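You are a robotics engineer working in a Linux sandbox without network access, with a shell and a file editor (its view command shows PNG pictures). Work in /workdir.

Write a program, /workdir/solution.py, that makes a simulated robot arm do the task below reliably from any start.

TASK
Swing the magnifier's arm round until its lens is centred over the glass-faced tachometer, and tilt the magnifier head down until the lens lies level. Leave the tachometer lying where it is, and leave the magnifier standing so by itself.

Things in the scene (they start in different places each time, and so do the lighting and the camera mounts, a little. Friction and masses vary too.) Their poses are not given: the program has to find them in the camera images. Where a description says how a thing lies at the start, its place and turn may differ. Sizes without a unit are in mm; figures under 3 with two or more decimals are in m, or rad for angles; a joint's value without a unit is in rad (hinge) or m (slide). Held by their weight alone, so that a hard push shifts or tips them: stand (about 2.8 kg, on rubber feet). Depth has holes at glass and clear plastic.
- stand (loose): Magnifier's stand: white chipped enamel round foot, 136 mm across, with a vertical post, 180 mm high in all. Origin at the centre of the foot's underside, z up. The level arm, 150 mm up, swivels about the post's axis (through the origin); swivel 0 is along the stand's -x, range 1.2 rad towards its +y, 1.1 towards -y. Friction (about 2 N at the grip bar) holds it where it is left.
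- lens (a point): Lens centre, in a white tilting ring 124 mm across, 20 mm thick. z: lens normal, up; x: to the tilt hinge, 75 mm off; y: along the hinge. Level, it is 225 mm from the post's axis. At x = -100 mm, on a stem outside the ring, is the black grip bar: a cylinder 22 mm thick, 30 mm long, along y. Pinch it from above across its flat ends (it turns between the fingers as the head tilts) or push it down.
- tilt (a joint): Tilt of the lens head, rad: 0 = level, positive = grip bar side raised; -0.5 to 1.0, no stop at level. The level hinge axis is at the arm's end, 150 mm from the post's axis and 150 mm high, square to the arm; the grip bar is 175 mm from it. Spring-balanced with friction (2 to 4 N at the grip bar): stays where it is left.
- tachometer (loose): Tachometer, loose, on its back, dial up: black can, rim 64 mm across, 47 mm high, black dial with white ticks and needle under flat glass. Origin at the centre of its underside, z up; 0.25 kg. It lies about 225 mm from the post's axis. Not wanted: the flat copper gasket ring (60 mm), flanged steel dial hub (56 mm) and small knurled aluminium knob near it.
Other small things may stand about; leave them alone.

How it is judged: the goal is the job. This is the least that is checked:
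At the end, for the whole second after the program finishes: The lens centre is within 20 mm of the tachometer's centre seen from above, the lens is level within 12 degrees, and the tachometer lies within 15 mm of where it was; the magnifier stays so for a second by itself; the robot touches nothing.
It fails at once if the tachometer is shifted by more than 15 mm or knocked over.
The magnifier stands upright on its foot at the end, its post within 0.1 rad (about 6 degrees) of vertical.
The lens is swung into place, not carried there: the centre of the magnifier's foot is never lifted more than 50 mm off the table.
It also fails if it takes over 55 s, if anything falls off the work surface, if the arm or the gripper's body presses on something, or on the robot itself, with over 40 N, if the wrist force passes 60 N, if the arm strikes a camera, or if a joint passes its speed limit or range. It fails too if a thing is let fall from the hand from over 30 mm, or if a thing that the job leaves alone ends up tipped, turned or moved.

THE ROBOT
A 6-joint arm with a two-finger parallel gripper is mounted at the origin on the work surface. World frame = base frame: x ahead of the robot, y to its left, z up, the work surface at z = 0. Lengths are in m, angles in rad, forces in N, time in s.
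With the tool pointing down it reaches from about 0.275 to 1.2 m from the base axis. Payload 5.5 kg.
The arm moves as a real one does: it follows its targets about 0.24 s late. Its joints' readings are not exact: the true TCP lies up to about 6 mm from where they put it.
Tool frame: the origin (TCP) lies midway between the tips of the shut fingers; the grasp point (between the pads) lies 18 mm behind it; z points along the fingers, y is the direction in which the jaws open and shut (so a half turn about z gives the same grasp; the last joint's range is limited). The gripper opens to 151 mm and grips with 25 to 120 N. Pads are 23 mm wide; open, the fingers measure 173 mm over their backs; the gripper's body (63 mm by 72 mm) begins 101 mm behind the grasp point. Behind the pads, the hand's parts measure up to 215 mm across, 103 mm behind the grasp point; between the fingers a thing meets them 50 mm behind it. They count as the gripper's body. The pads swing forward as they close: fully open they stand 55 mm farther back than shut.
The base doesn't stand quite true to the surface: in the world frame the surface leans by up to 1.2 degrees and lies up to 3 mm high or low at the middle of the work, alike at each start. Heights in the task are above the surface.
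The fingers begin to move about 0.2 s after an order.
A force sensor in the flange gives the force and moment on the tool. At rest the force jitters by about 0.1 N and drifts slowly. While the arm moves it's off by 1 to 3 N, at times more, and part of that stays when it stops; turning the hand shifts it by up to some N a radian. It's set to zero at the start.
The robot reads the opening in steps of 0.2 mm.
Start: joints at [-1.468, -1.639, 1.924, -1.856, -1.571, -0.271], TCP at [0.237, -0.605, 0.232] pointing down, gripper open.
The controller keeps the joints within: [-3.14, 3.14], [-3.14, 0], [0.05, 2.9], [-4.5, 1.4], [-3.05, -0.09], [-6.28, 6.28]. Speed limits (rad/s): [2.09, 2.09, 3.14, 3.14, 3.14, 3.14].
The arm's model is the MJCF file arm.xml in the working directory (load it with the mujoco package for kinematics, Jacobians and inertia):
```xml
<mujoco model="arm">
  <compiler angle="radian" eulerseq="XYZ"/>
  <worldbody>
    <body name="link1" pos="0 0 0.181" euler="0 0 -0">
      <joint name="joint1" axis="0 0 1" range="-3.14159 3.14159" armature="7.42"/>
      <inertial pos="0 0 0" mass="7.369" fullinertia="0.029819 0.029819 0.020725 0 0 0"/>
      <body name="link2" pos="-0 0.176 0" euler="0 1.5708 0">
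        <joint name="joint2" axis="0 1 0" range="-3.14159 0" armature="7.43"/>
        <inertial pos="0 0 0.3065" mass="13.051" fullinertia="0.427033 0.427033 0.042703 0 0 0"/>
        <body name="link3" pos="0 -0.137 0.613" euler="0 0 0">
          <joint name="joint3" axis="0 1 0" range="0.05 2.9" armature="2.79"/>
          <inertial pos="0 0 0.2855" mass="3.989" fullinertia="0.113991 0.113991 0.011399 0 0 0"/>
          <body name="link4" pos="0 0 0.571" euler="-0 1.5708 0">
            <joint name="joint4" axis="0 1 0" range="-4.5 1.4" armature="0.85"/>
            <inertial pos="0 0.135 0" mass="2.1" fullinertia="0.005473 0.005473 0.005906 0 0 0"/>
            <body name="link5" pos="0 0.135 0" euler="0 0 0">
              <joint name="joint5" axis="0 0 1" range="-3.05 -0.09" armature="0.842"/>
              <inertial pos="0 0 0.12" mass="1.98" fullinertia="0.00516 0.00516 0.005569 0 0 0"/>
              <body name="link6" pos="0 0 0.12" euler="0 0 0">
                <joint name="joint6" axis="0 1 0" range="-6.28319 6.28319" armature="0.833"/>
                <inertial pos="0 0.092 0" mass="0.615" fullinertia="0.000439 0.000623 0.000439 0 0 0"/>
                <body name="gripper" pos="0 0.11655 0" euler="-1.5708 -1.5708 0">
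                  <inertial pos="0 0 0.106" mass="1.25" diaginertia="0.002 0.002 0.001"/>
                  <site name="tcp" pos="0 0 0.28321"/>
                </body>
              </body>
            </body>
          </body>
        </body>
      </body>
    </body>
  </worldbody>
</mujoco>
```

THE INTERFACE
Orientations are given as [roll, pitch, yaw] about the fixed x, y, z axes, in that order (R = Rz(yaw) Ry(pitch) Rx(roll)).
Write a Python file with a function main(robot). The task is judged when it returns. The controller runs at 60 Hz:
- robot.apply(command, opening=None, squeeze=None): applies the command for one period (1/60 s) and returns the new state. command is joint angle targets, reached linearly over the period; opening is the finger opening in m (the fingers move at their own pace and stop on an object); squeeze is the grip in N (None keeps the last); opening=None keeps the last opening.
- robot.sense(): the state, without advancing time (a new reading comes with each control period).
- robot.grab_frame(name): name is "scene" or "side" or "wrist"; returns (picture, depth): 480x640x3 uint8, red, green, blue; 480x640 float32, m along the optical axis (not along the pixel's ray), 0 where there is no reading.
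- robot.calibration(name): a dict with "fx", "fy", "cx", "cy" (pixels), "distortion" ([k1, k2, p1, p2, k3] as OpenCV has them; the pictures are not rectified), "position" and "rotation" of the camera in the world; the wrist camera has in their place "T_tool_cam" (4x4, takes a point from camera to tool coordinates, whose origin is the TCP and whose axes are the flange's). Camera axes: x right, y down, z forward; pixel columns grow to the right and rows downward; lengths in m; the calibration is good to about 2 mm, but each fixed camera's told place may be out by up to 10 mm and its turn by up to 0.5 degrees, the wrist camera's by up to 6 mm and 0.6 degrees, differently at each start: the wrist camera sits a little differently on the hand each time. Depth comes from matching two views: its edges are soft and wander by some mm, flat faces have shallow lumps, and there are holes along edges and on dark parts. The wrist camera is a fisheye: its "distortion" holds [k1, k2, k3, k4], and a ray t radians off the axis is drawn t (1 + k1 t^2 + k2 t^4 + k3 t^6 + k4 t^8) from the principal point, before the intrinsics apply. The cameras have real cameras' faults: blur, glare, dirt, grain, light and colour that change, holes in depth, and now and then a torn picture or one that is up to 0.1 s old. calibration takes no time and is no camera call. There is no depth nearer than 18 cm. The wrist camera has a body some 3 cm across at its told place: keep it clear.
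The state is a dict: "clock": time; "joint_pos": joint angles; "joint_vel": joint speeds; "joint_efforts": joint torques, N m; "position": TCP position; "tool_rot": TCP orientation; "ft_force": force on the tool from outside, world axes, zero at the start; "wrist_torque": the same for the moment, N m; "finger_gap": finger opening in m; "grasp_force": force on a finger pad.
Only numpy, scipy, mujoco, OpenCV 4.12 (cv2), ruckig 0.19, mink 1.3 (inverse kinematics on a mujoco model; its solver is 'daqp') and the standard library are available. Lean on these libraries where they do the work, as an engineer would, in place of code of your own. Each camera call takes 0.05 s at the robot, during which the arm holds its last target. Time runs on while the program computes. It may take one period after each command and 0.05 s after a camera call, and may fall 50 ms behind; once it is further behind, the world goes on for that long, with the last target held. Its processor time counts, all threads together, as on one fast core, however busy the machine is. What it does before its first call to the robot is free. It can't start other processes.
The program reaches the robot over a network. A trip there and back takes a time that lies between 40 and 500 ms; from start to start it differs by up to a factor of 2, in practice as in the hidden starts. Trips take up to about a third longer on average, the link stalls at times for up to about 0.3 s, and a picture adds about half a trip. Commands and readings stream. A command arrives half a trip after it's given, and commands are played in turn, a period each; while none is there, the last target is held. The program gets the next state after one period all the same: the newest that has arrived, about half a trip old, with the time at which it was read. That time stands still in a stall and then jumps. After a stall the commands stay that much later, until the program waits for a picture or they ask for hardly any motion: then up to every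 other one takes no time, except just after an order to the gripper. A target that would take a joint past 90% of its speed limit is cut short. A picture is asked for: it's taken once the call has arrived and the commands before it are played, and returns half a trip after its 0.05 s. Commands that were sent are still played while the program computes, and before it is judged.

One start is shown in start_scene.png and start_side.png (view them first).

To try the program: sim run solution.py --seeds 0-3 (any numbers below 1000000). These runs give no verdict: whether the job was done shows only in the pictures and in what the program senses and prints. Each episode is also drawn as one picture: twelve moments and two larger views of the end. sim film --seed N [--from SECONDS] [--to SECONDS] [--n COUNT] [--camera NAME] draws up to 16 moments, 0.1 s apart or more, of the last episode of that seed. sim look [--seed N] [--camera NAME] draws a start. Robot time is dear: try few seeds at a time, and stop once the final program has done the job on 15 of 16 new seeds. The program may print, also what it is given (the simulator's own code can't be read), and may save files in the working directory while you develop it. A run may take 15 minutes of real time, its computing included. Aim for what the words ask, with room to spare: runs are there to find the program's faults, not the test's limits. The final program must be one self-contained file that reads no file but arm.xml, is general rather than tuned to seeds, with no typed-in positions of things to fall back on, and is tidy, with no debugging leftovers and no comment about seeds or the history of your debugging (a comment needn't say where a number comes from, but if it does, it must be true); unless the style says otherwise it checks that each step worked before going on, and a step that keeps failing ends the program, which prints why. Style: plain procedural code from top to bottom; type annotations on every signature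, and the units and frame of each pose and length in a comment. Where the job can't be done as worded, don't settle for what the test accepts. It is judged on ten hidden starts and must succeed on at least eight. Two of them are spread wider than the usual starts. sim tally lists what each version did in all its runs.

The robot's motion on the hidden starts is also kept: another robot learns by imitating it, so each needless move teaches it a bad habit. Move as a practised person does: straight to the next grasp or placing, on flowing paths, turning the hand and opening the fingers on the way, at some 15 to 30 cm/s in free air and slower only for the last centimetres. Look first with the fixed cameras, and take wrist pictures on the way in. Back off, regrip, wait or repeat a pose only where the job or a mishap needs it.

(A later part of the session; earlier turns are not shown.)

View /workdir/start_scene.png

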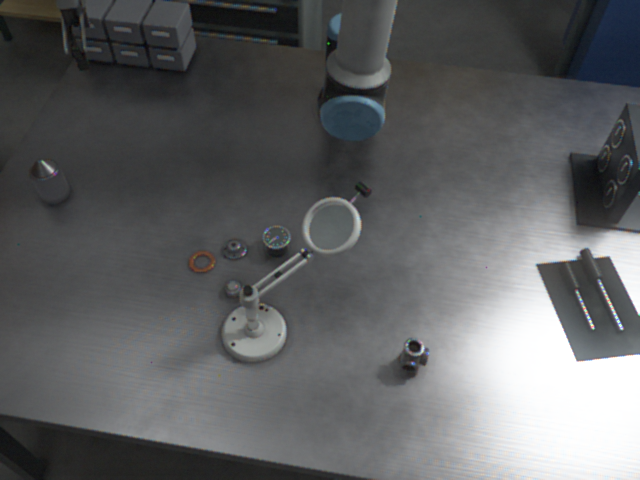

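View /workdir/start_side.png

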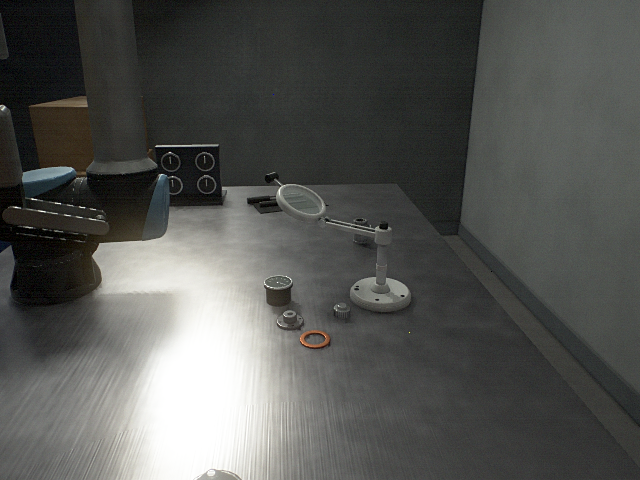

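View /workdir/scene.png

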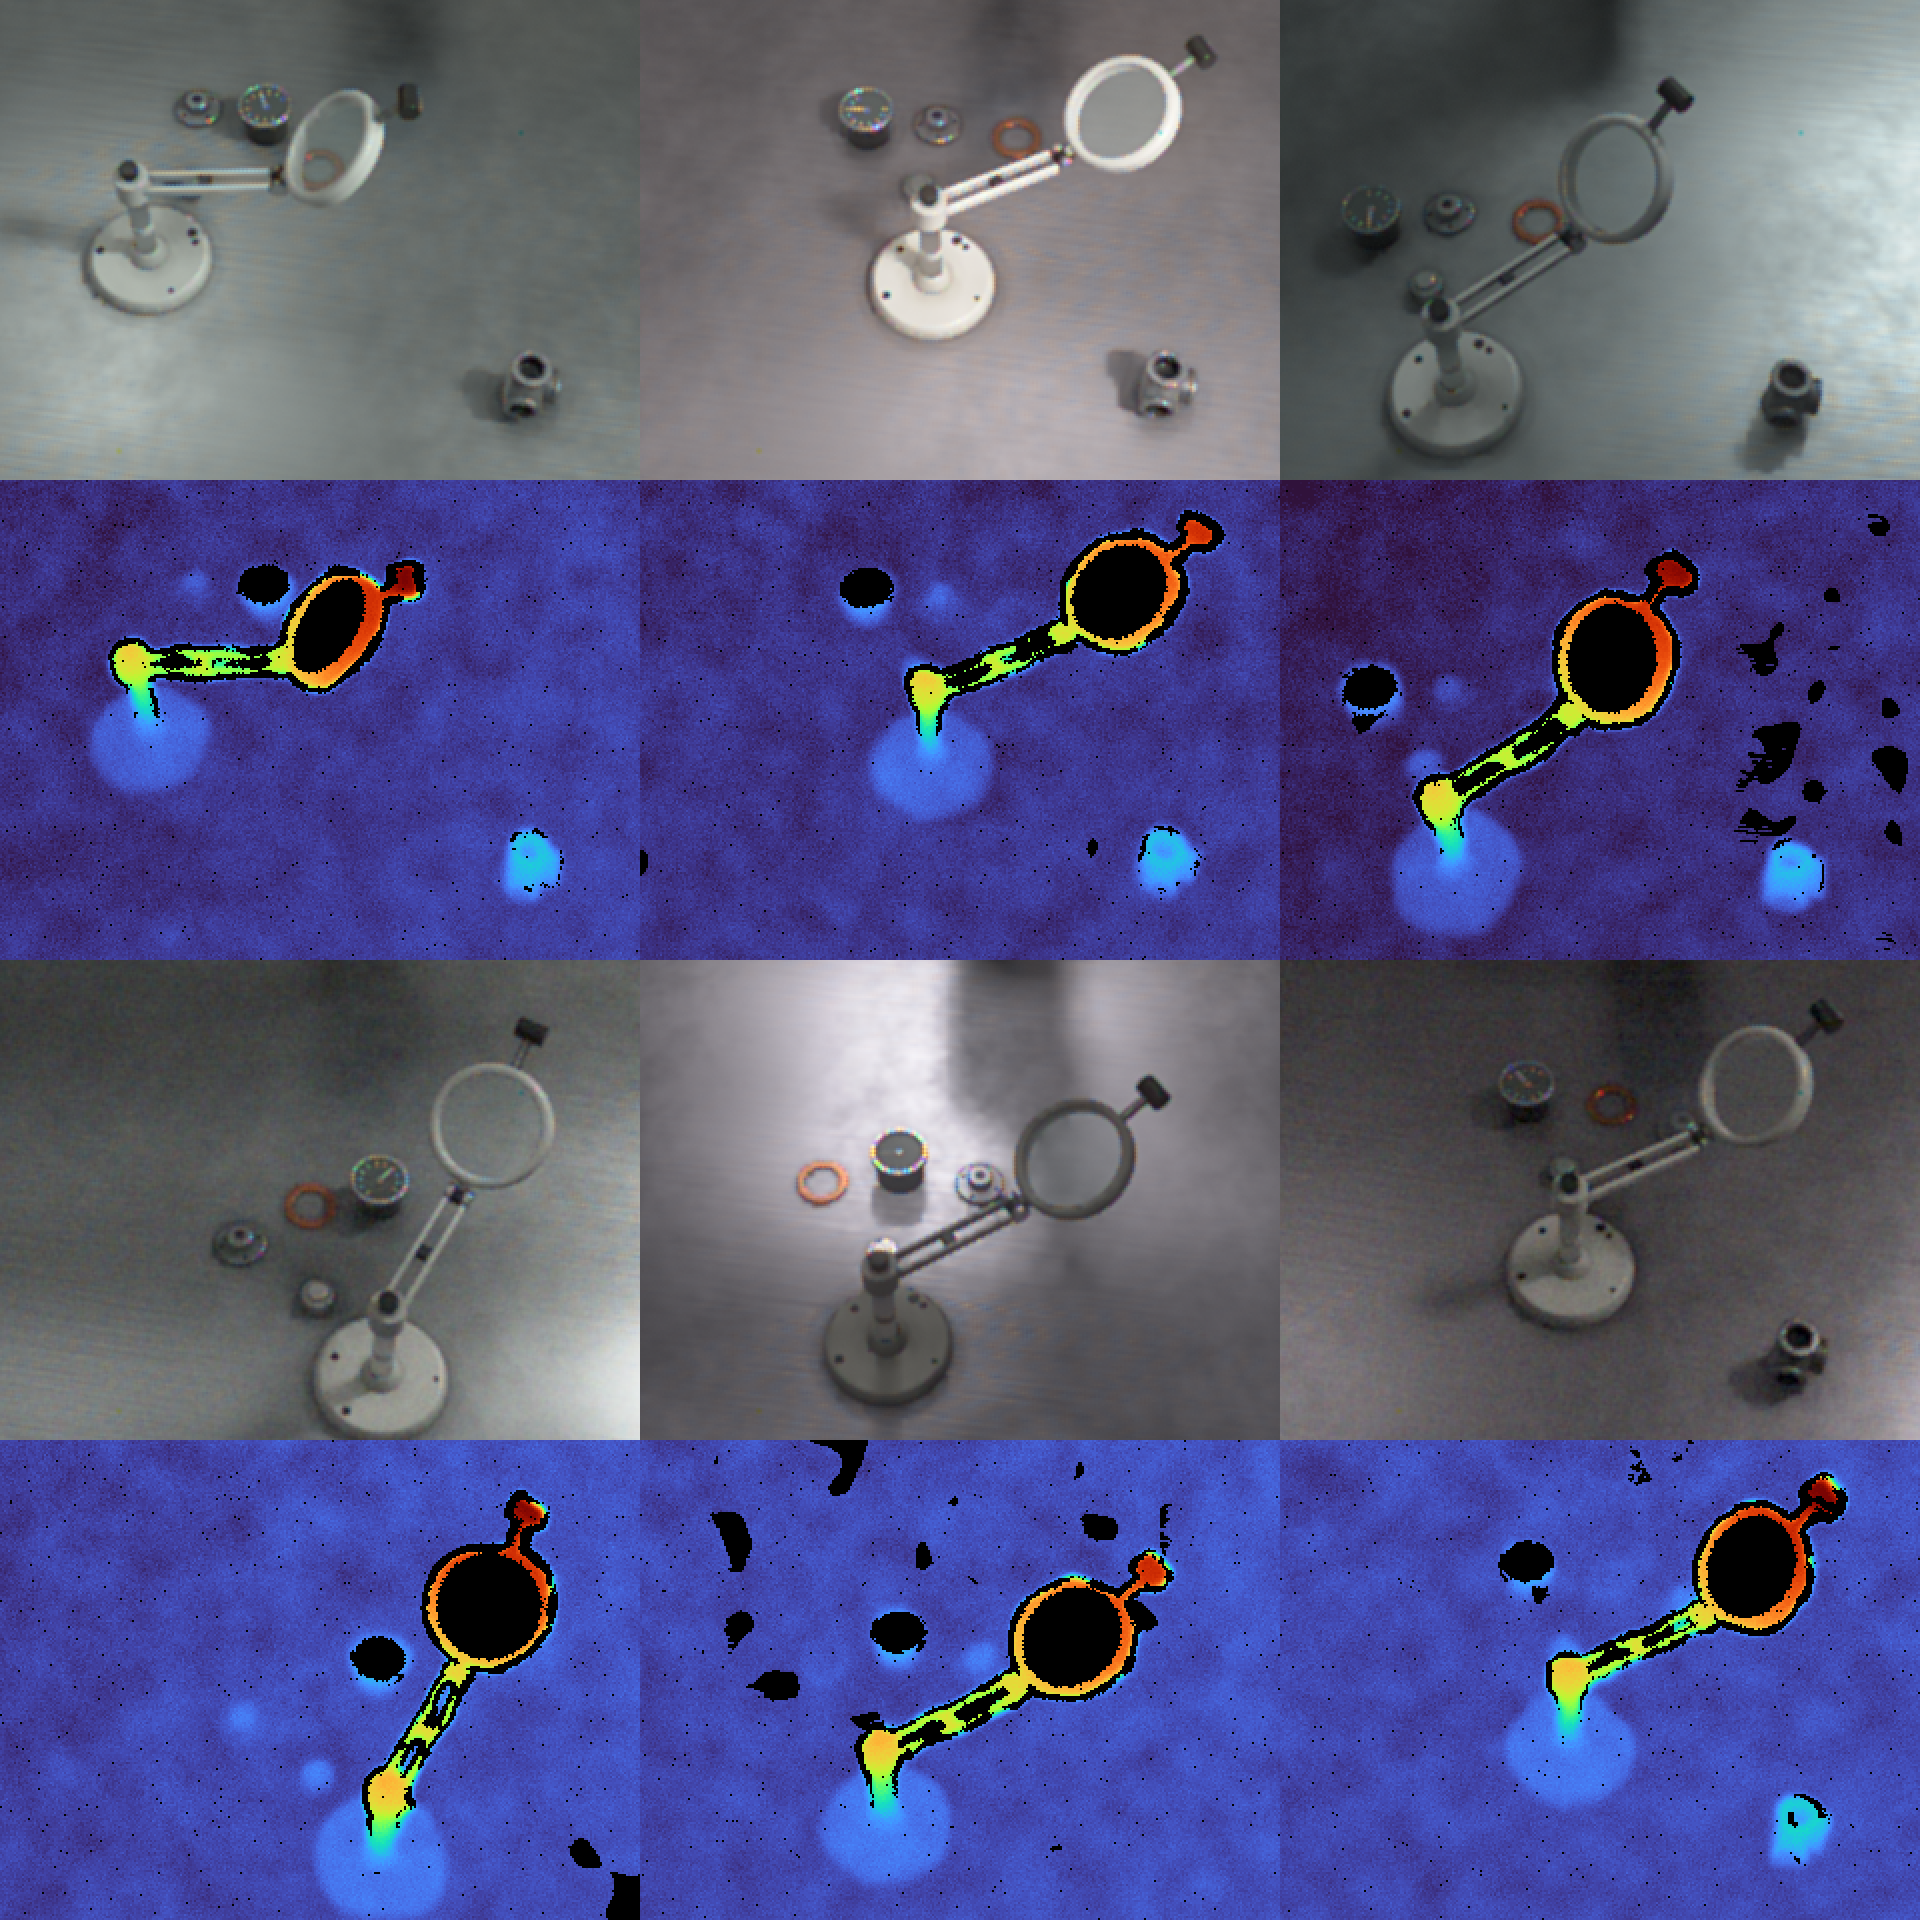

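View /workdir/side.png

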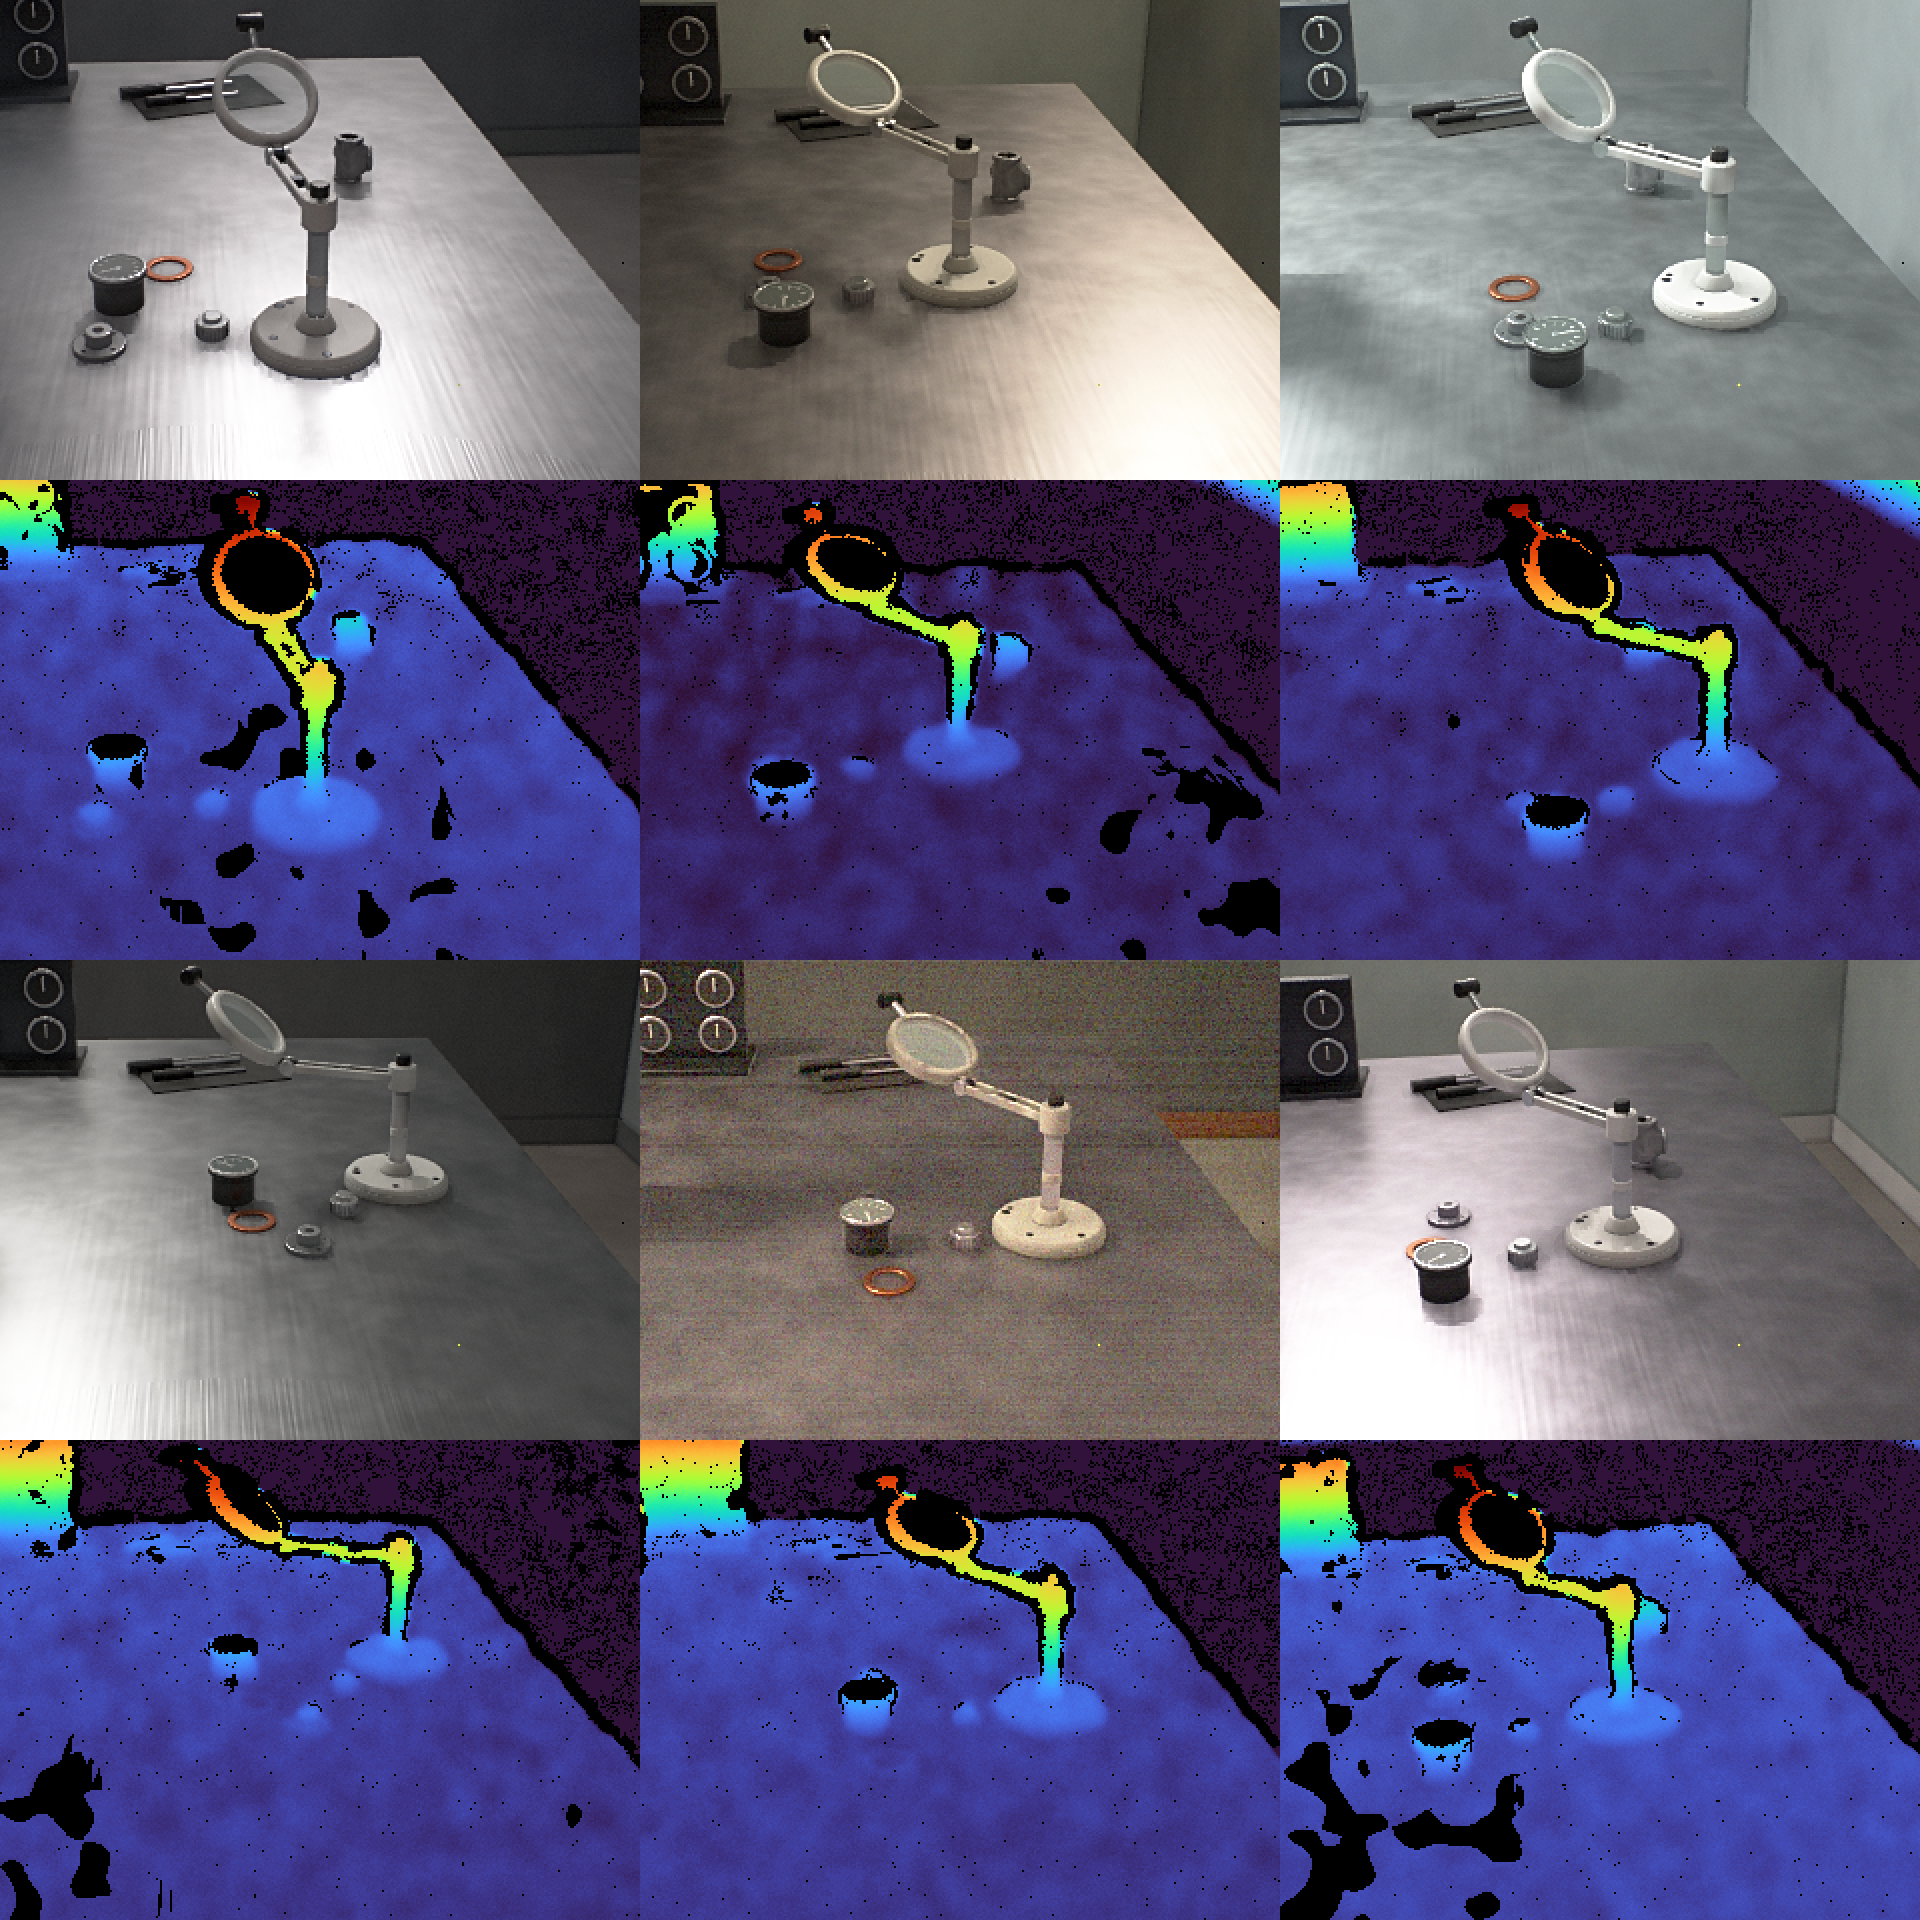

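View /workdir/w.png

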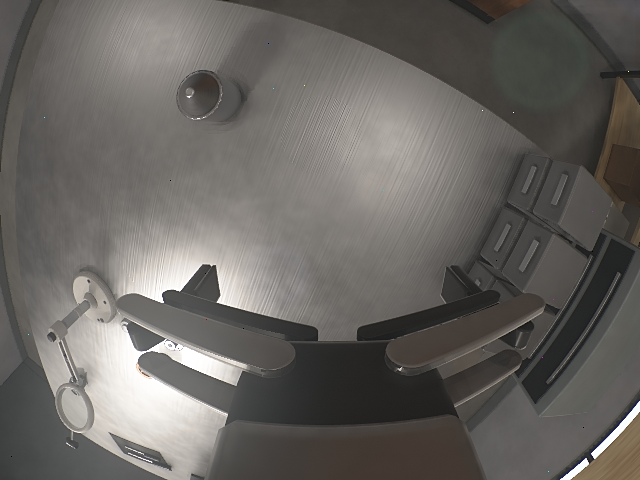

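```bash
cd /workdir; cat > p1.py <<'E'
import pickle,glob,cv2,numpy as np,time
from scipy.spatial.transform import Rotation as Rot
from scipy.spatial import cKDTree
from scipy.optimize import least_squares
np.set_printoptions(precision=4,suppress=True,linewidth=200)
def cloud(c,dep):
    u,v=np.meshgrid(np.arange(640),np.arange(480))
    P=np.dstack([(u-c['cx'])/c['fx'],(v-c['cy'])/c['fy'],np.ones((480,640))])*dep[...,None]
    W=P@Rot.from_euler('xyz',c['rotation']).as_matrix().T+c['position']
    return W[dep>0]
def plane(W):
    S=W[::7];S=S[(abs(S[:,2])<.05)&(np.hypot(S[:,0]-.55,S[:,1])<.45)]
    A=np.c_[S[:,0]-.55,S[:,1],np.ones(len(S))];k=np.ones(len(S),bool)
    for t in(.02,.01,.006,.006):
        p=np.linalg.lstsq(A[k],S[k,2],rcond=None)[0];k=abs(A@p-S[:,2])<t
    return p,(A@p-S[:,2])[k].std()
def cyl(r,z,R,H):
    a=r-R;b=abs(z)-H
    return np.hypot(np.maximum(a,0),np.maximum(b,0))+np.minimum(np.maximum(a,b),0)
def loc(p,P):
    c,s=np.cos(p[2]),np.sin(p[2]);x=P[:,0]-p[0];y=P[:,1]-p[1]
    a=c*x+s*y;b=-s*x+c*y;z=P[:,2]
    c,s=np.cos(p[3]),np.sin(p[3])
    return a,b,z,c*(a-.15)+s*(z-.15),-s*(a-.15)+c*(z-.15)
def sdf(p,P):
    a,b,z,h,n=loc(p,P);r=np.hypot(a,b)
    return np.min([cyl(r,z-.09,.011,.09),cyl(r,z-.15,.017,.015),cyl(np.hypot(abs(b)-.008,z-.15),a-.075,.004,.075),
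      cyl(abs(np.hypot(h-.075,b)-.057),n,.005,.01),cyl(np.hypot(h-.175,n),b,.011,.015)],0)
if __name__=='__main__':
  allp={'scene':[],'side':[]}
  for f in sorted(glob.glob('data/g*.pkl')):
    d=pickle.load(open(f,'rb'))
    for n in('scene','side'):
      for k in range(2):
        W=cloud(d[n]['cal'],d[n]['f'][k][1]);pl,sd=plane(W)
        W[:,2]-=(W[:,0]-.55)*pl[0]+W[:,1]*pl[1]+pl[2]
        S=W[(W[:,0]>.33)&(W[:,0]<.95)&(abs(W[:,1])<.35)&(W[:,2]>.1)&(W[:,2]<.35)]
        post=np.median(S[S[:,2]<.125],0);hd=np.median(S[S[:,2]>.19],0)-post
        r=least_squares(sdf,[post[0],post[1],np.arctan2(hd[1],hd[0]),.6],args=(S,),loss='cauchy',f_scale=.004,x_scale=[1,1,5,10])
        print(n,pl,round(sd,4),r.x,len(S),np.median(abs(r.fun)).round(4))
        a,b,z,h,nn=loc(r.x,W);m=(abs(b)<.08)&(a>-.08)&(a<.35)&(z>-.01)&(z<.35)
        allp[n].append(np.c_[a,b,z,h,nn][m])
  ims=[]
  for n in allp:
    Q=np.vstack(allp[n]);hd=(Q[:,0]>.14)&(Q[:,2]>.1)
    def H(x,y,x0,y0):
        h=np.histogram2d(-y,x,bins=(230,300),range=[[-y0-.23,-y0],[x0,x0+.3]])[0]
        return cv2.resize(np.clip(np.sqrt(h)*70,0,255).astype(np.uint8),None,fx=2,fy=2)
    A=Q[Q[:,2]>.12]
    ims.append(np.hstack([H(Q[:,0],Q[:,2],-.1,-.01),H(Q[hd,3],Q[hd,4],-.05,-.115),H(Q[hd,3],Q[hd,1],-.05,-.115)]))
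  cv2.imwrite('m.png',np.vstack(ims))
  w=[pickle.load(open(f,'rb'))['wrist']['f'][0][0][220:420,80:580,::-1] for f in sorted(glob.glob('data/g*.pkl'))]
  cv2.imwrite('w.png',np.vstack([np.hstack(w[i:i+2]) for i in range(0,8,2)]))
E
python p1.py
```

View /workdir/m.png

View /workdir/w.png

```text
scene [ 0.0019  0.0129 -0.0045] 0.0027 [ 0.6467 -0.1833  1.7588  0.7724] 1817 0.0025
scene [ 0.0018  0.0125 -0.0043] 0.0027 [ 0.6482 -0.1815  1.7682  7.0616] 1782 0.0027
side [ 0.0085  0.0086 -0.0017] 0.0021 [ 0.6546 -0.1882  1.7489  0.766 ] 1359 0.0017
side [ 0.0083  0.0087 -0.0017] 0.0022 [ 0.6541 -0.1889  1.7397  0.769 ] 1294 0.0015
scene [ 0.0043  0.004  -0.0056] 0.0027 [ 0.6578 -0.0303  2.1733  0.5356] 1508 0.0025
scene [ 0.0039  0.0037 -0.0057] 0.0027 [ 0.6566 -0.0302  2.1653  0.5362] 1655 0.0028
side [ 0.0039 -0.0018 -0.0126] 0.0021 [ 0.66   -0.018   2.1462  0.5537] 1067 0.0018
side [ 0.0039 -0.0019 -0.0127] 0.002 [ 0.6591 -0.0189  2.141   0.5496] 1140 0.0018
scene [ 0.0028  0.0115 -0.0105] 0.0027 [ 0.7824 -0.1062  2.3669  0.7825] 1902 0.002
scene [ 0.0027  0.0107 -0.0106] 0.0027 [ 0.7653 -0.0897  2.3919  9.3313] 1976 0.0203
side [-0.0025  0.0032 -0.0089] 0.0021 [ 0.78   -0.1044  2.3438  0.8338] 1300 0.0019
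side [-0.0026  0.0034 -0.009 ] 0.0021 [ 0.7811 -0.1052  2.3422  0.8113] 1311 0.0017
scene [-0.0035  0.0122  0.0031] 0.0028 [0.7824 0.1061 2.7769 0.6729] 1606 0.0025
scene [-0.0034  0.0127  0.0029] 0.0028 [0.7812 0.105  2.7613 0.6681] 1562 0.0021
side [-0.0055  0.0101 -0.0008] 0.002 [0.7863 0.104  2.8186 0.7037] 890 0.0023
side [-0.0052  0.0095 -0.0008] 0.002 [0.7883 0.1026 2.7864 0.688 ] 871 0.002
scene [-0.0029  0.007   0.0041] 0.0028 [ 0.7461 -0.0275  2.2514  0.4882] 1824 0.0027
scene [-0.0028  0.0071  0.0042] 0.0027 [ 0.7474 -0.0259  2.253   0.4971] 1857 0.0024
side [-0.002   0.0105 -0.0007] 0.0021 [ 0.7485 -0.0317  2.23    0.4984] 1012 0.002
side [-0.0023  0.0107 -0.0007] 0.0021 [ 0.7493 -0.0315  2.2262  0.4901] 1010 0.0019
scene [-0.0027  0.0029  0.0036] 0.0028 [ 0.6855 -0.0204  2.2475  0.7425] 1804 0.0026
scene [-0.0024  0.0038  0.0035] 0.0028 [ 0.6845 -0.0199  2.2416  0.7506] 1775 0.0025
side [0.0028 0.0098 0.0041] 0.0021 [ 0.6785 -0.0158  2.2309  0.7552] 1057 0.0019
side [0.0036 0.0107 0.0044] 0.002 [ 0.6778 -0.0173  2.2269  0.7583] 1157 0.002
scene [0.0047 0.0071 0.0009] 0.0027 [ 0.7117 -0.0714  2.3912  6.8021] 1710 0.0025
scene [0.0048 0.0065 0.0008] 0.0027 [ 0.7119 -0.0715  2.3864  0.5197] 1684 0.0028
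side [ 0.0092  0.0063 -0.0028] 0.0021 [ 0.7098 -0.0613  2.3608  0.5348] 1169 0.0018
side [ 0.0086  0.0066 -0.0027] 0.002 [ 0.7116 -0.0617  2.3696  0.5239] 1224 0.002
scene [-0.0035  0.0087  0.0069] 0.0027 [ 0.6989 -0.1457  1.86    0.6517] 1934 0.0024
scene [-0.0036  0.0089  0.0071] 0.0027 [ 0.6982 -0.1464  1.8584  0.6489] 2050 0.0026
side [ 0.0014  0.007  -0.0008] 0.0021 [ 0.6957 -0.1453  1.8523  0.6685] 1279 0.0016
side [ 0.0016  0.0077 -0.0007] 0.002 [ 0.6971 -0.1465  1.8593  0.6538] 1311 0.0018
```

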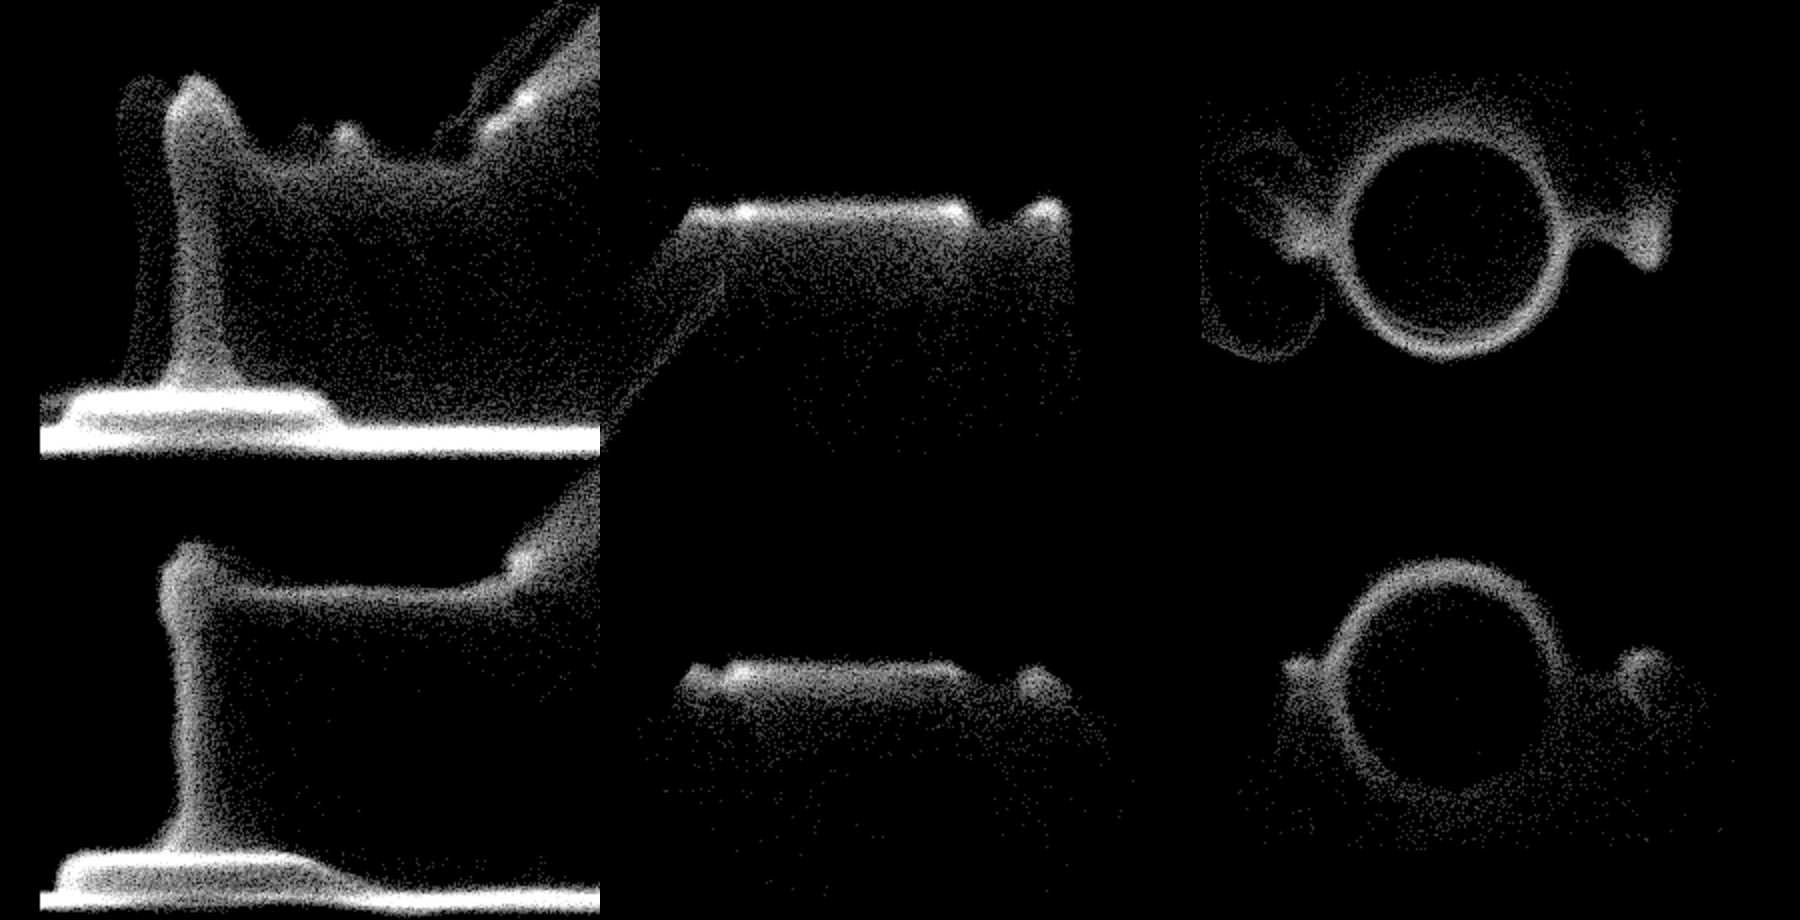

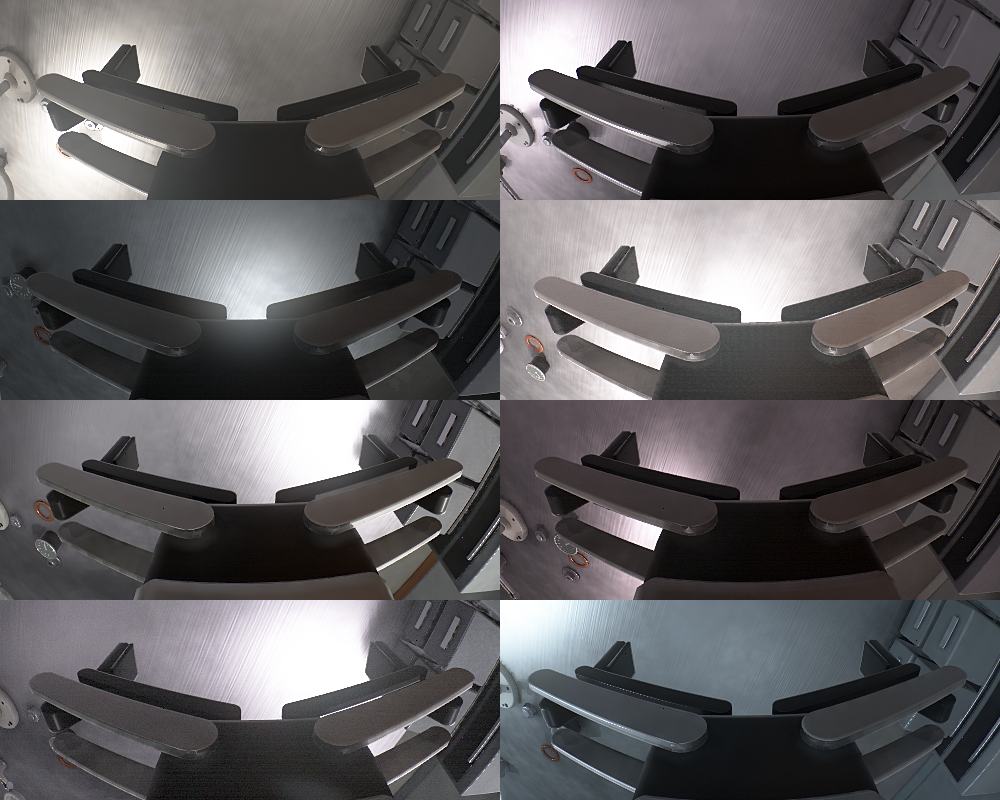

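```bash
cd /workdir; cat > core.py <<'E'
import cv2, mink, mujoco, ruckig
import numpy as np
from scipy.optimize import least_squares
from scipy.spatial import cKDTree
from scipy.spatial.transform import Rotation
from p1 import cloud, plane, sdf
DT=1/60
MODEL=mujoco.MjModel.from_xml_path('arm.xml')
ARM=mink.Configuration(MODEL)
TASK=mink.FrameTask('tcp','site',position_cost=1.,orientation_cost=.5)
def ik(p,yaw):
    R=Rotation.from_euler('xyz',[np.pi,0,yaw]).as_matrix()
    TASK.set_target(mink.SE3.from_rotation_and_translation(mink.SO3.from_matrix(R),p))
    for _ in range(2): ARM.integrate_inplace(mink.solve_ik(ARM,[TASK],DT,'daqp',damping=1e-9),DT)
    return ARM.q
def timing(L,v):
    i=ruckig.InputParameter(1);i.target_position=[L];i.max_velocity=[v];i.max_acceleration=[.6];i.max_jerk=[2.5]
    t=ruckig.Trajectory(1);ruckig.Ruckig(1).calculate(i,t)
    return np.array([t.at_time(min(x,t.duration))[0][0] for x in np.arange(DT,t.duration+DT,DT)])
def follow(robot,path,v,opening=None,log=None):
    s=np.r_[0,np.cumsum(np.linalg.norm(np.diff(path[:,:3],axis=0),axis=1))]
    for x in timing(s[-1],v):
        p=np.array([np.interp(x,s,c) for c in path.T]);st=robot.apply(ik(p[:3],p[3]),opening)
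        if log is not None: log.append((p,st))
def bez(*c):
    t=np.linspace(0,1,200)[:,None];a,b,c,d=c
    return (1-t)**3*a+3*t*(1-t)**2*b+3*t*t*(1-t)*c+t**3*d
def main(robot):
    import pickle,time
    d={'state':robot.sense()};ARM.update(d['state']['joint_pos']);ps=[]
    for n in('scene','side'):
        d[n]={'cal':robot.calibration(n),'f':[robot.grab_frame(n)]}
        W=cloud(d[n]['cal'],d[n]['f'][0][1]);pl,sd=plane(W)
        W[:,2]-=(W[:,0]-.55)*pl[0]+W[:,1]*pl[1]+pl[2]
        S=W[(W[:,0]>.33)&(W[:,0]<.95)&(abs(W[:,1])<.35)&(W[:,2]>.1)&(W[:,2]<.35)]
        post=np.median(S[S[:,2]<.125],0);hd=np.median(S[S[:,2]>.19],0)-post
        ps.append(least_squares(sdf,[post[0],post[1],np.arctan2(hd[1],hd[0])%(2*np.pi),.6],args=(S,),loss='cauchy',f_scale=.004,x_scale=[1,1,5,5],bounds=([-2,-2,-9,-.5],[2,2,9,1.1])).x)
    print(ps);p=np.mean(ps,0);d['p']=p
    if np.abs(ps[0]-ps[1]).max()>.08: return
    r=.15+.175*np.cos(p[3]);bar=np.array([p[0]+r*np.cos(p[2]),p[1]+r*np.sin(p[2]),.15+.175*np.sin(p[3]),p[2]-np.pi])
    a=np.r_[d['state']['position'],d['state']['tool_rot'][2]];h=bar+[0,0,.06,0];log=[]
    follow(robot,bez(a,a+(h-a)*.3+[0,0,.1,0],h+[0,0,.08,0],h),.3,.07,log)
    d['wrist']={'cal':robot.calibration('wrist'),'f':[],'s':[]}
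    def shot():
        d['wrist']['f'].append(robot.grab_frame('wrist'));d['wrist']['s'].append(robot.sense())
    shot();shot();shot();shot()
    h2=h-[0,0,.035,0];follow(robot,np.linspace(h,h2,10),.1,log=log)
    for _ in range(30):log.append((h2,robot.apply(ARM.q)))
    shot();shot();d['log']=log
    pickle.dump(d,open(f'data/h{time.time_ns()}.pkl','wb'))
E
sim run core.py --seeds 8-11
```

```text
seed 8: stopped at 0.00 s: the program stopped with an error, or used up its computing time (0.0 s)
  peaks (forces smoothed over 0.04 s; joint_speed as a share of its limit): {'wrist_N': 0.0, 'joint_speed': 0.0}
  printed:
    Traceback (most recent call last):
      File "/workdir/core.py", line 6, in <module>
        from p1 import cloud, plane, sdf
    ModuleNotFoundError: No module named 'p1'
seed 9: stopped at 0.00 s: the program stopped with an error, or used up its computing time (0.0 s)
  peaks (forces smoothed over 0.04 s; joint_speed as a share of its limit): {'wrist_N': 0.0, 'joint_speed': 0.0}
  printed:
    Traceback (most recent call last):
      File "/workdir/core.py", line 6, in <module>
        from p1 import cloud, plane, sdf
    ModuleNotFoundError: No module named 'p1'
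seed 10: stopped at 0.00 s: the program stopped with an error, or used up its computing time (0.0 s)
  peaks (forces smoothed over 0.04 s; joint_speed as a share of its limit): {'wrist_N': 0.0, 'joint_speed': 0.0}
  printed:
    Traceback (most recent call last):
      File "/workdir/core.py", line 6, in <module>
        from p1 import cloud, plane, sdf
    ModuleNotFoundError: No module named 'p1'
seed 11: stopped at 0.00 s: the program stopped with an error, or used up its computing time (0.0 s)
  peaks (forces smoothed over 0.04 s; joint_speed as a share of its limit): {'wrist_N': 0.0, 'joint_speed': 0.0}
  printed:
    Traceback (most recent call last):
      File "/workdir/core.py", line 6, in <module>
        from p1 import cloud, plane, sdf
    ModuleNotFoundError: No module named 'p1'
4 run
```

```bash
cd /workdir; (sed '/^if __name__/,$d' p1.py; grep -v 'from p1' core.py) > c1.py; sim run c1.py --seeds 8-11
cat > v2.py <<'E'
import pickle,glob,cv2,numpy as np
from p1 import *
def wcloud(c,dep,st):
    u,v=np.meshgrid(np.arange(640),np.arange(480))
    x=(u-c['cx'])/c['fx'];y=(v-c['cy'])/c['fy'];rd=np.hypot(x,y)+1e-9
    t=np.linspace(0,1.5,500);k=c['distortion'];th=np.interp(rd,t*(1+k[0]*t**2+k[1]*t**4+k[2]*t**6+k[3]*t**8),t)
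    P=np.dstack([x/rd*np.tan(th),y/rd*np.tan(th),np.ones_like(x)])*dep[...,None]
    T=c['T_tool_cam'];Pt=P@T[:3,:3].T+T[:3,3]
    return Pt@Rot.from_euler('xyz',st['tool_rot']).as_matrix().T+st['position'],Pt
if __name__=='__main__':
  rows=[]
  for f in sorted(glob.glob('data/h*.pkl')):
    d=pickle.load(open(f,'rb'));w=d['wrist'];print(d['p'])
    for k in range(6):
        rgb,dep=w['f'][k];G,Pt=wcloud(w['cal'],dep,w['s'][k]);W=G[dep>0];pl,sd=plane(W)
        W[:,2]-=(W[:,0]-.55)*pl[0]+W[:,1]*pl[1]+pl[2]
        S=W[(sdf(d['p'],W)<.025)&(W[:,2]>.04)]
        r=least_squares(sdf,d['p'],args=(S,),loss='cauchy',f_scale=.003,x_scale=[1,1,5,5])
        print(w['s'][k]['clock'].__round__(2),w['s'][k]['position'],w['s'][k]['finger_gap'],pl,round(sd,4),r.x,len(S),np.median(abs(r.fun)).round(4))
        if k==1:
            im=cv2.applyColorMap(np.clip((G[...,2]+.02)/.4*255,0,255).astype(np.uint8),cv2.COLORMAP_TURBO);im[dep==0]=0
            rows.append(np.vstack([rgb[...,::-1],im]))
  cv2.imwrite('m.png',np.hstack(rows[:3]))
E
python v2.py
```

View /workdir/m.png

```text
seed 8: ran (7.36 s, 0.05 s of it while the program computed)
  peaks (forces smoothed over 0.04 s; joint_speed as a share of its limit): {'wrist_N': 2.04, 'joint_speed': 0.35}
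  printed:
    [array([ 0.7103, -0.0347,  2.319 ,  0.5582]), array([ 0.6998, -0.0409,  2.2951,  0.5891])]
seed 9: ran (7.16 s)
  peaks (forces smoothed over 0.04 s; joint_speed as a share of its limit): {'wrist_N': 1.25, 'joint_speed': 0.28}
  printed:
    [array([ 0.7029, -0.2062,  1.8231,  0.811 ]), array([ 0.7009, -0.208 ,  1.8135,  0.8225])]
seed 10: ran (7.3 s, 0.05 s of it while the program computed)
  peaks (forces smoothed over 0.04 s; joint_speed as a share of its limit): {'wrist_N': 1.45, 'joint_speed': 0.3}
  printed:
    [array([ 0.7741, -0.1205,  2.0937,  0.5558]), array([ 0.7691, -0.1199,  2.0855,  0.5589])]
seed 11: ran (7.26 s)
  peaks (forces smoothed over 0.04 s; joint_speed as a share of its limit): {'wrist_N': 1.15, 'joint_speed': 0.37}
  printed:
    [array([0.7226, 0.0615, 2.5326, 0.6258]), array([0.7318, 0.0734, 2.5412, 0.6482])]
seed 8 drawn, picture: /workdir/pics/film_16_8.png
seed 9 drawn, picture: /workdir/pics/film_16_9.png
seed 10 drawn, picture: /workdir/pics/film_16_10.png
seed 11 drawn, picture: /workdir/pics/film_16_11.png
4 run
[0.7272 0.0675 2.5369 0.637 ]
4.1 [0.4871 0.2293 0.3185] 0.070089 [ 0.0033  0.0024 -0.0041] 0.0013 [0.732  0.0684 2.5319 0.6175] 4504 0.0009
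4.21 [0.4876 0.2313 0.316 ] 0.070089 [ 0.0032  0.0027 -0.0025] 0.0013 [0.7315 0.0668 2.5316 0.6168] 4514 0.0009
4.33 [0.4879 0.2322 0.3148] 0.070089 [ 0.0033  0.0027 -0.0015] 0.0013 [0.7315 0.0661 2.5326 0.6167] 4500 0.0009
4.44 [0.488  0.2325 0.3144] 0.070089 [ 0.0034  0.0025 -0.0012] 0.0013 [0.7312 0.0657 2.531  0.6173] 4557 0.0009
5.83 [0.4881 0.2327 0.2792] 0.070089 [ 0.0033  0.0027 -0.0011] 0.0012 [0.7315 0.0657 2.5313 0.6154] 5435 0.0008
5.93 [0.4881 0.2327 0.2791] 0.070089 [ 0.0034  0.0025 -0.001 ] 0.0012 [0.7316 0.0657 2.5323 0.6159] 5412 0.0008
[ 0.7716 -0.1202  2.0896  0.5573]
4.12 [0.6219 0.1356 0.3072] 0.070089 [ 0.0148  0.0098 -0.0042] 0.0013 [ 0.7793 -0.1248  2.0921  0.5432] 4413 0.001
4.22 [0.6228 0.1376 0.3045] 0.070089 [ 0.0149  0.0097 -0.0024] 0.0013 [ 0.7787 -0.1265  2.0911  0.5426] 4484 0.001
4.35 [0.6233 0.1385 0.3033] 0.070089 [ 0.0149  0.0098 -0.0016] 0.0013 [ 0.7784 -0.1275  2.0911  0.5418] 4541 0.001
4.47 [0.6235 0.1388 0.3028] 0.070089 [ 0.015   0.0098 -0.0012] 0.0013 [ 0.778  -0.1278  2.0898  0.5417] 4487 0.001
5.88 [0.6236 0.139  0.2676] 0.070089 [ 0.0149  0.0097 -0.0013] 0.0012 [ 0.7774 -0.1279  2.0888  0.5431] 5612 0.001
5.97 [0.6236 0.139  0.2676] 0.070089 [ 0.0148  0.0097 -0.0013] 0.0012 [ 0.7774 -0.1282  2.0889  0.5423] 5544 0.001
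[ 0.7019 -0.2071  1.8183  0.8167]
3.85 [0.6339 0.0511 0.3422] 0.070089 [ 0.0104 -0.0013 -0.0012] 0.0013 [ 0.7095 -0.2176  1.8026  0.7858] 4539 0.0009
3.99 [0.6352 0.0534 0.3391] 0.070089 [ 0.0105 -0.0013  0.0011] 0.0013 [ 0.7089 -0.2195  1.8054  0.7857] 4605 0.0009
4.13 [0.6356 0.0542 0.338 ] 0.070089 [ 0.0106 -0.0012  0.0018] 0.0013 [ 0.7081 -0.22    1.803   0.7862] 4574 0.0009
4.27 [0.6358 0.0544 0.3377] 0.070089 [ 0.0104 -0.0009  0.0024] 0.0013 [ 0.7083 -0.2203  1.8045  0.7864] 4606 0.0008
5.7 [0.6358 0.0545 0.3026] 0.070089 [ 0.0104 -0.0011  0.0024] 0.0012 [ 0.7081 -0.2202  1.8054  0.7864] 5404 0.0009
5.83 [0.6358 0.0545 0.3026] 0.070089 [ 0.0104 -0.0013  0.0024] 0.0012 [ 0.708  -0.2203  1.8047  0.7862] 5452 0.0008
[ 0.7051 -0.0378  2.307   0.5736]
4.21 [0.5045 0.1786 0.3095] 0.070089 [ 0.0045  0.0053 -0.0046] 0.0013 [ 0.704  -0.028   2.3021  0.5867] 4659 0.001
4.33 [0.5052 0.1808 0.3068] 0.070089 [ 0.005   0.0051 -0.0028] 0.0013 [ 0.7037 -0.0295  2.3043  0.5876] 4752 0.0009
4.44 [0.5054 0.1817 0.3057] 0.070089 [ 0.0049  0.0053 -0.0019] 0.0013 [ 0.7034 -0.0303  2.3035  0.5869] 4691 0.0009
4.55 [0.5055 0.182  0.3053] 0.070089 [ 0.0047  0.0053 -0.0016] 0.0013 [ 0.7032 -0.0307  2.3031  0.5869] 4698 0.0009
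5.93 [0.5056 0.1823 0.27  ] 0.070089 [ 0.0048  0.0052 -0.0012] 0.0012 [ 0.7032 -0.0309  2.3033  0.5865] 5658 0.0009
6.03 [0.5056 0.1823 0.27  ] 0.070089 [ 0.0047  0.0053 -0.0012] 0.0012 [ 0.703  -0.0311  2.302   0.5866] 5578 0.0009
```

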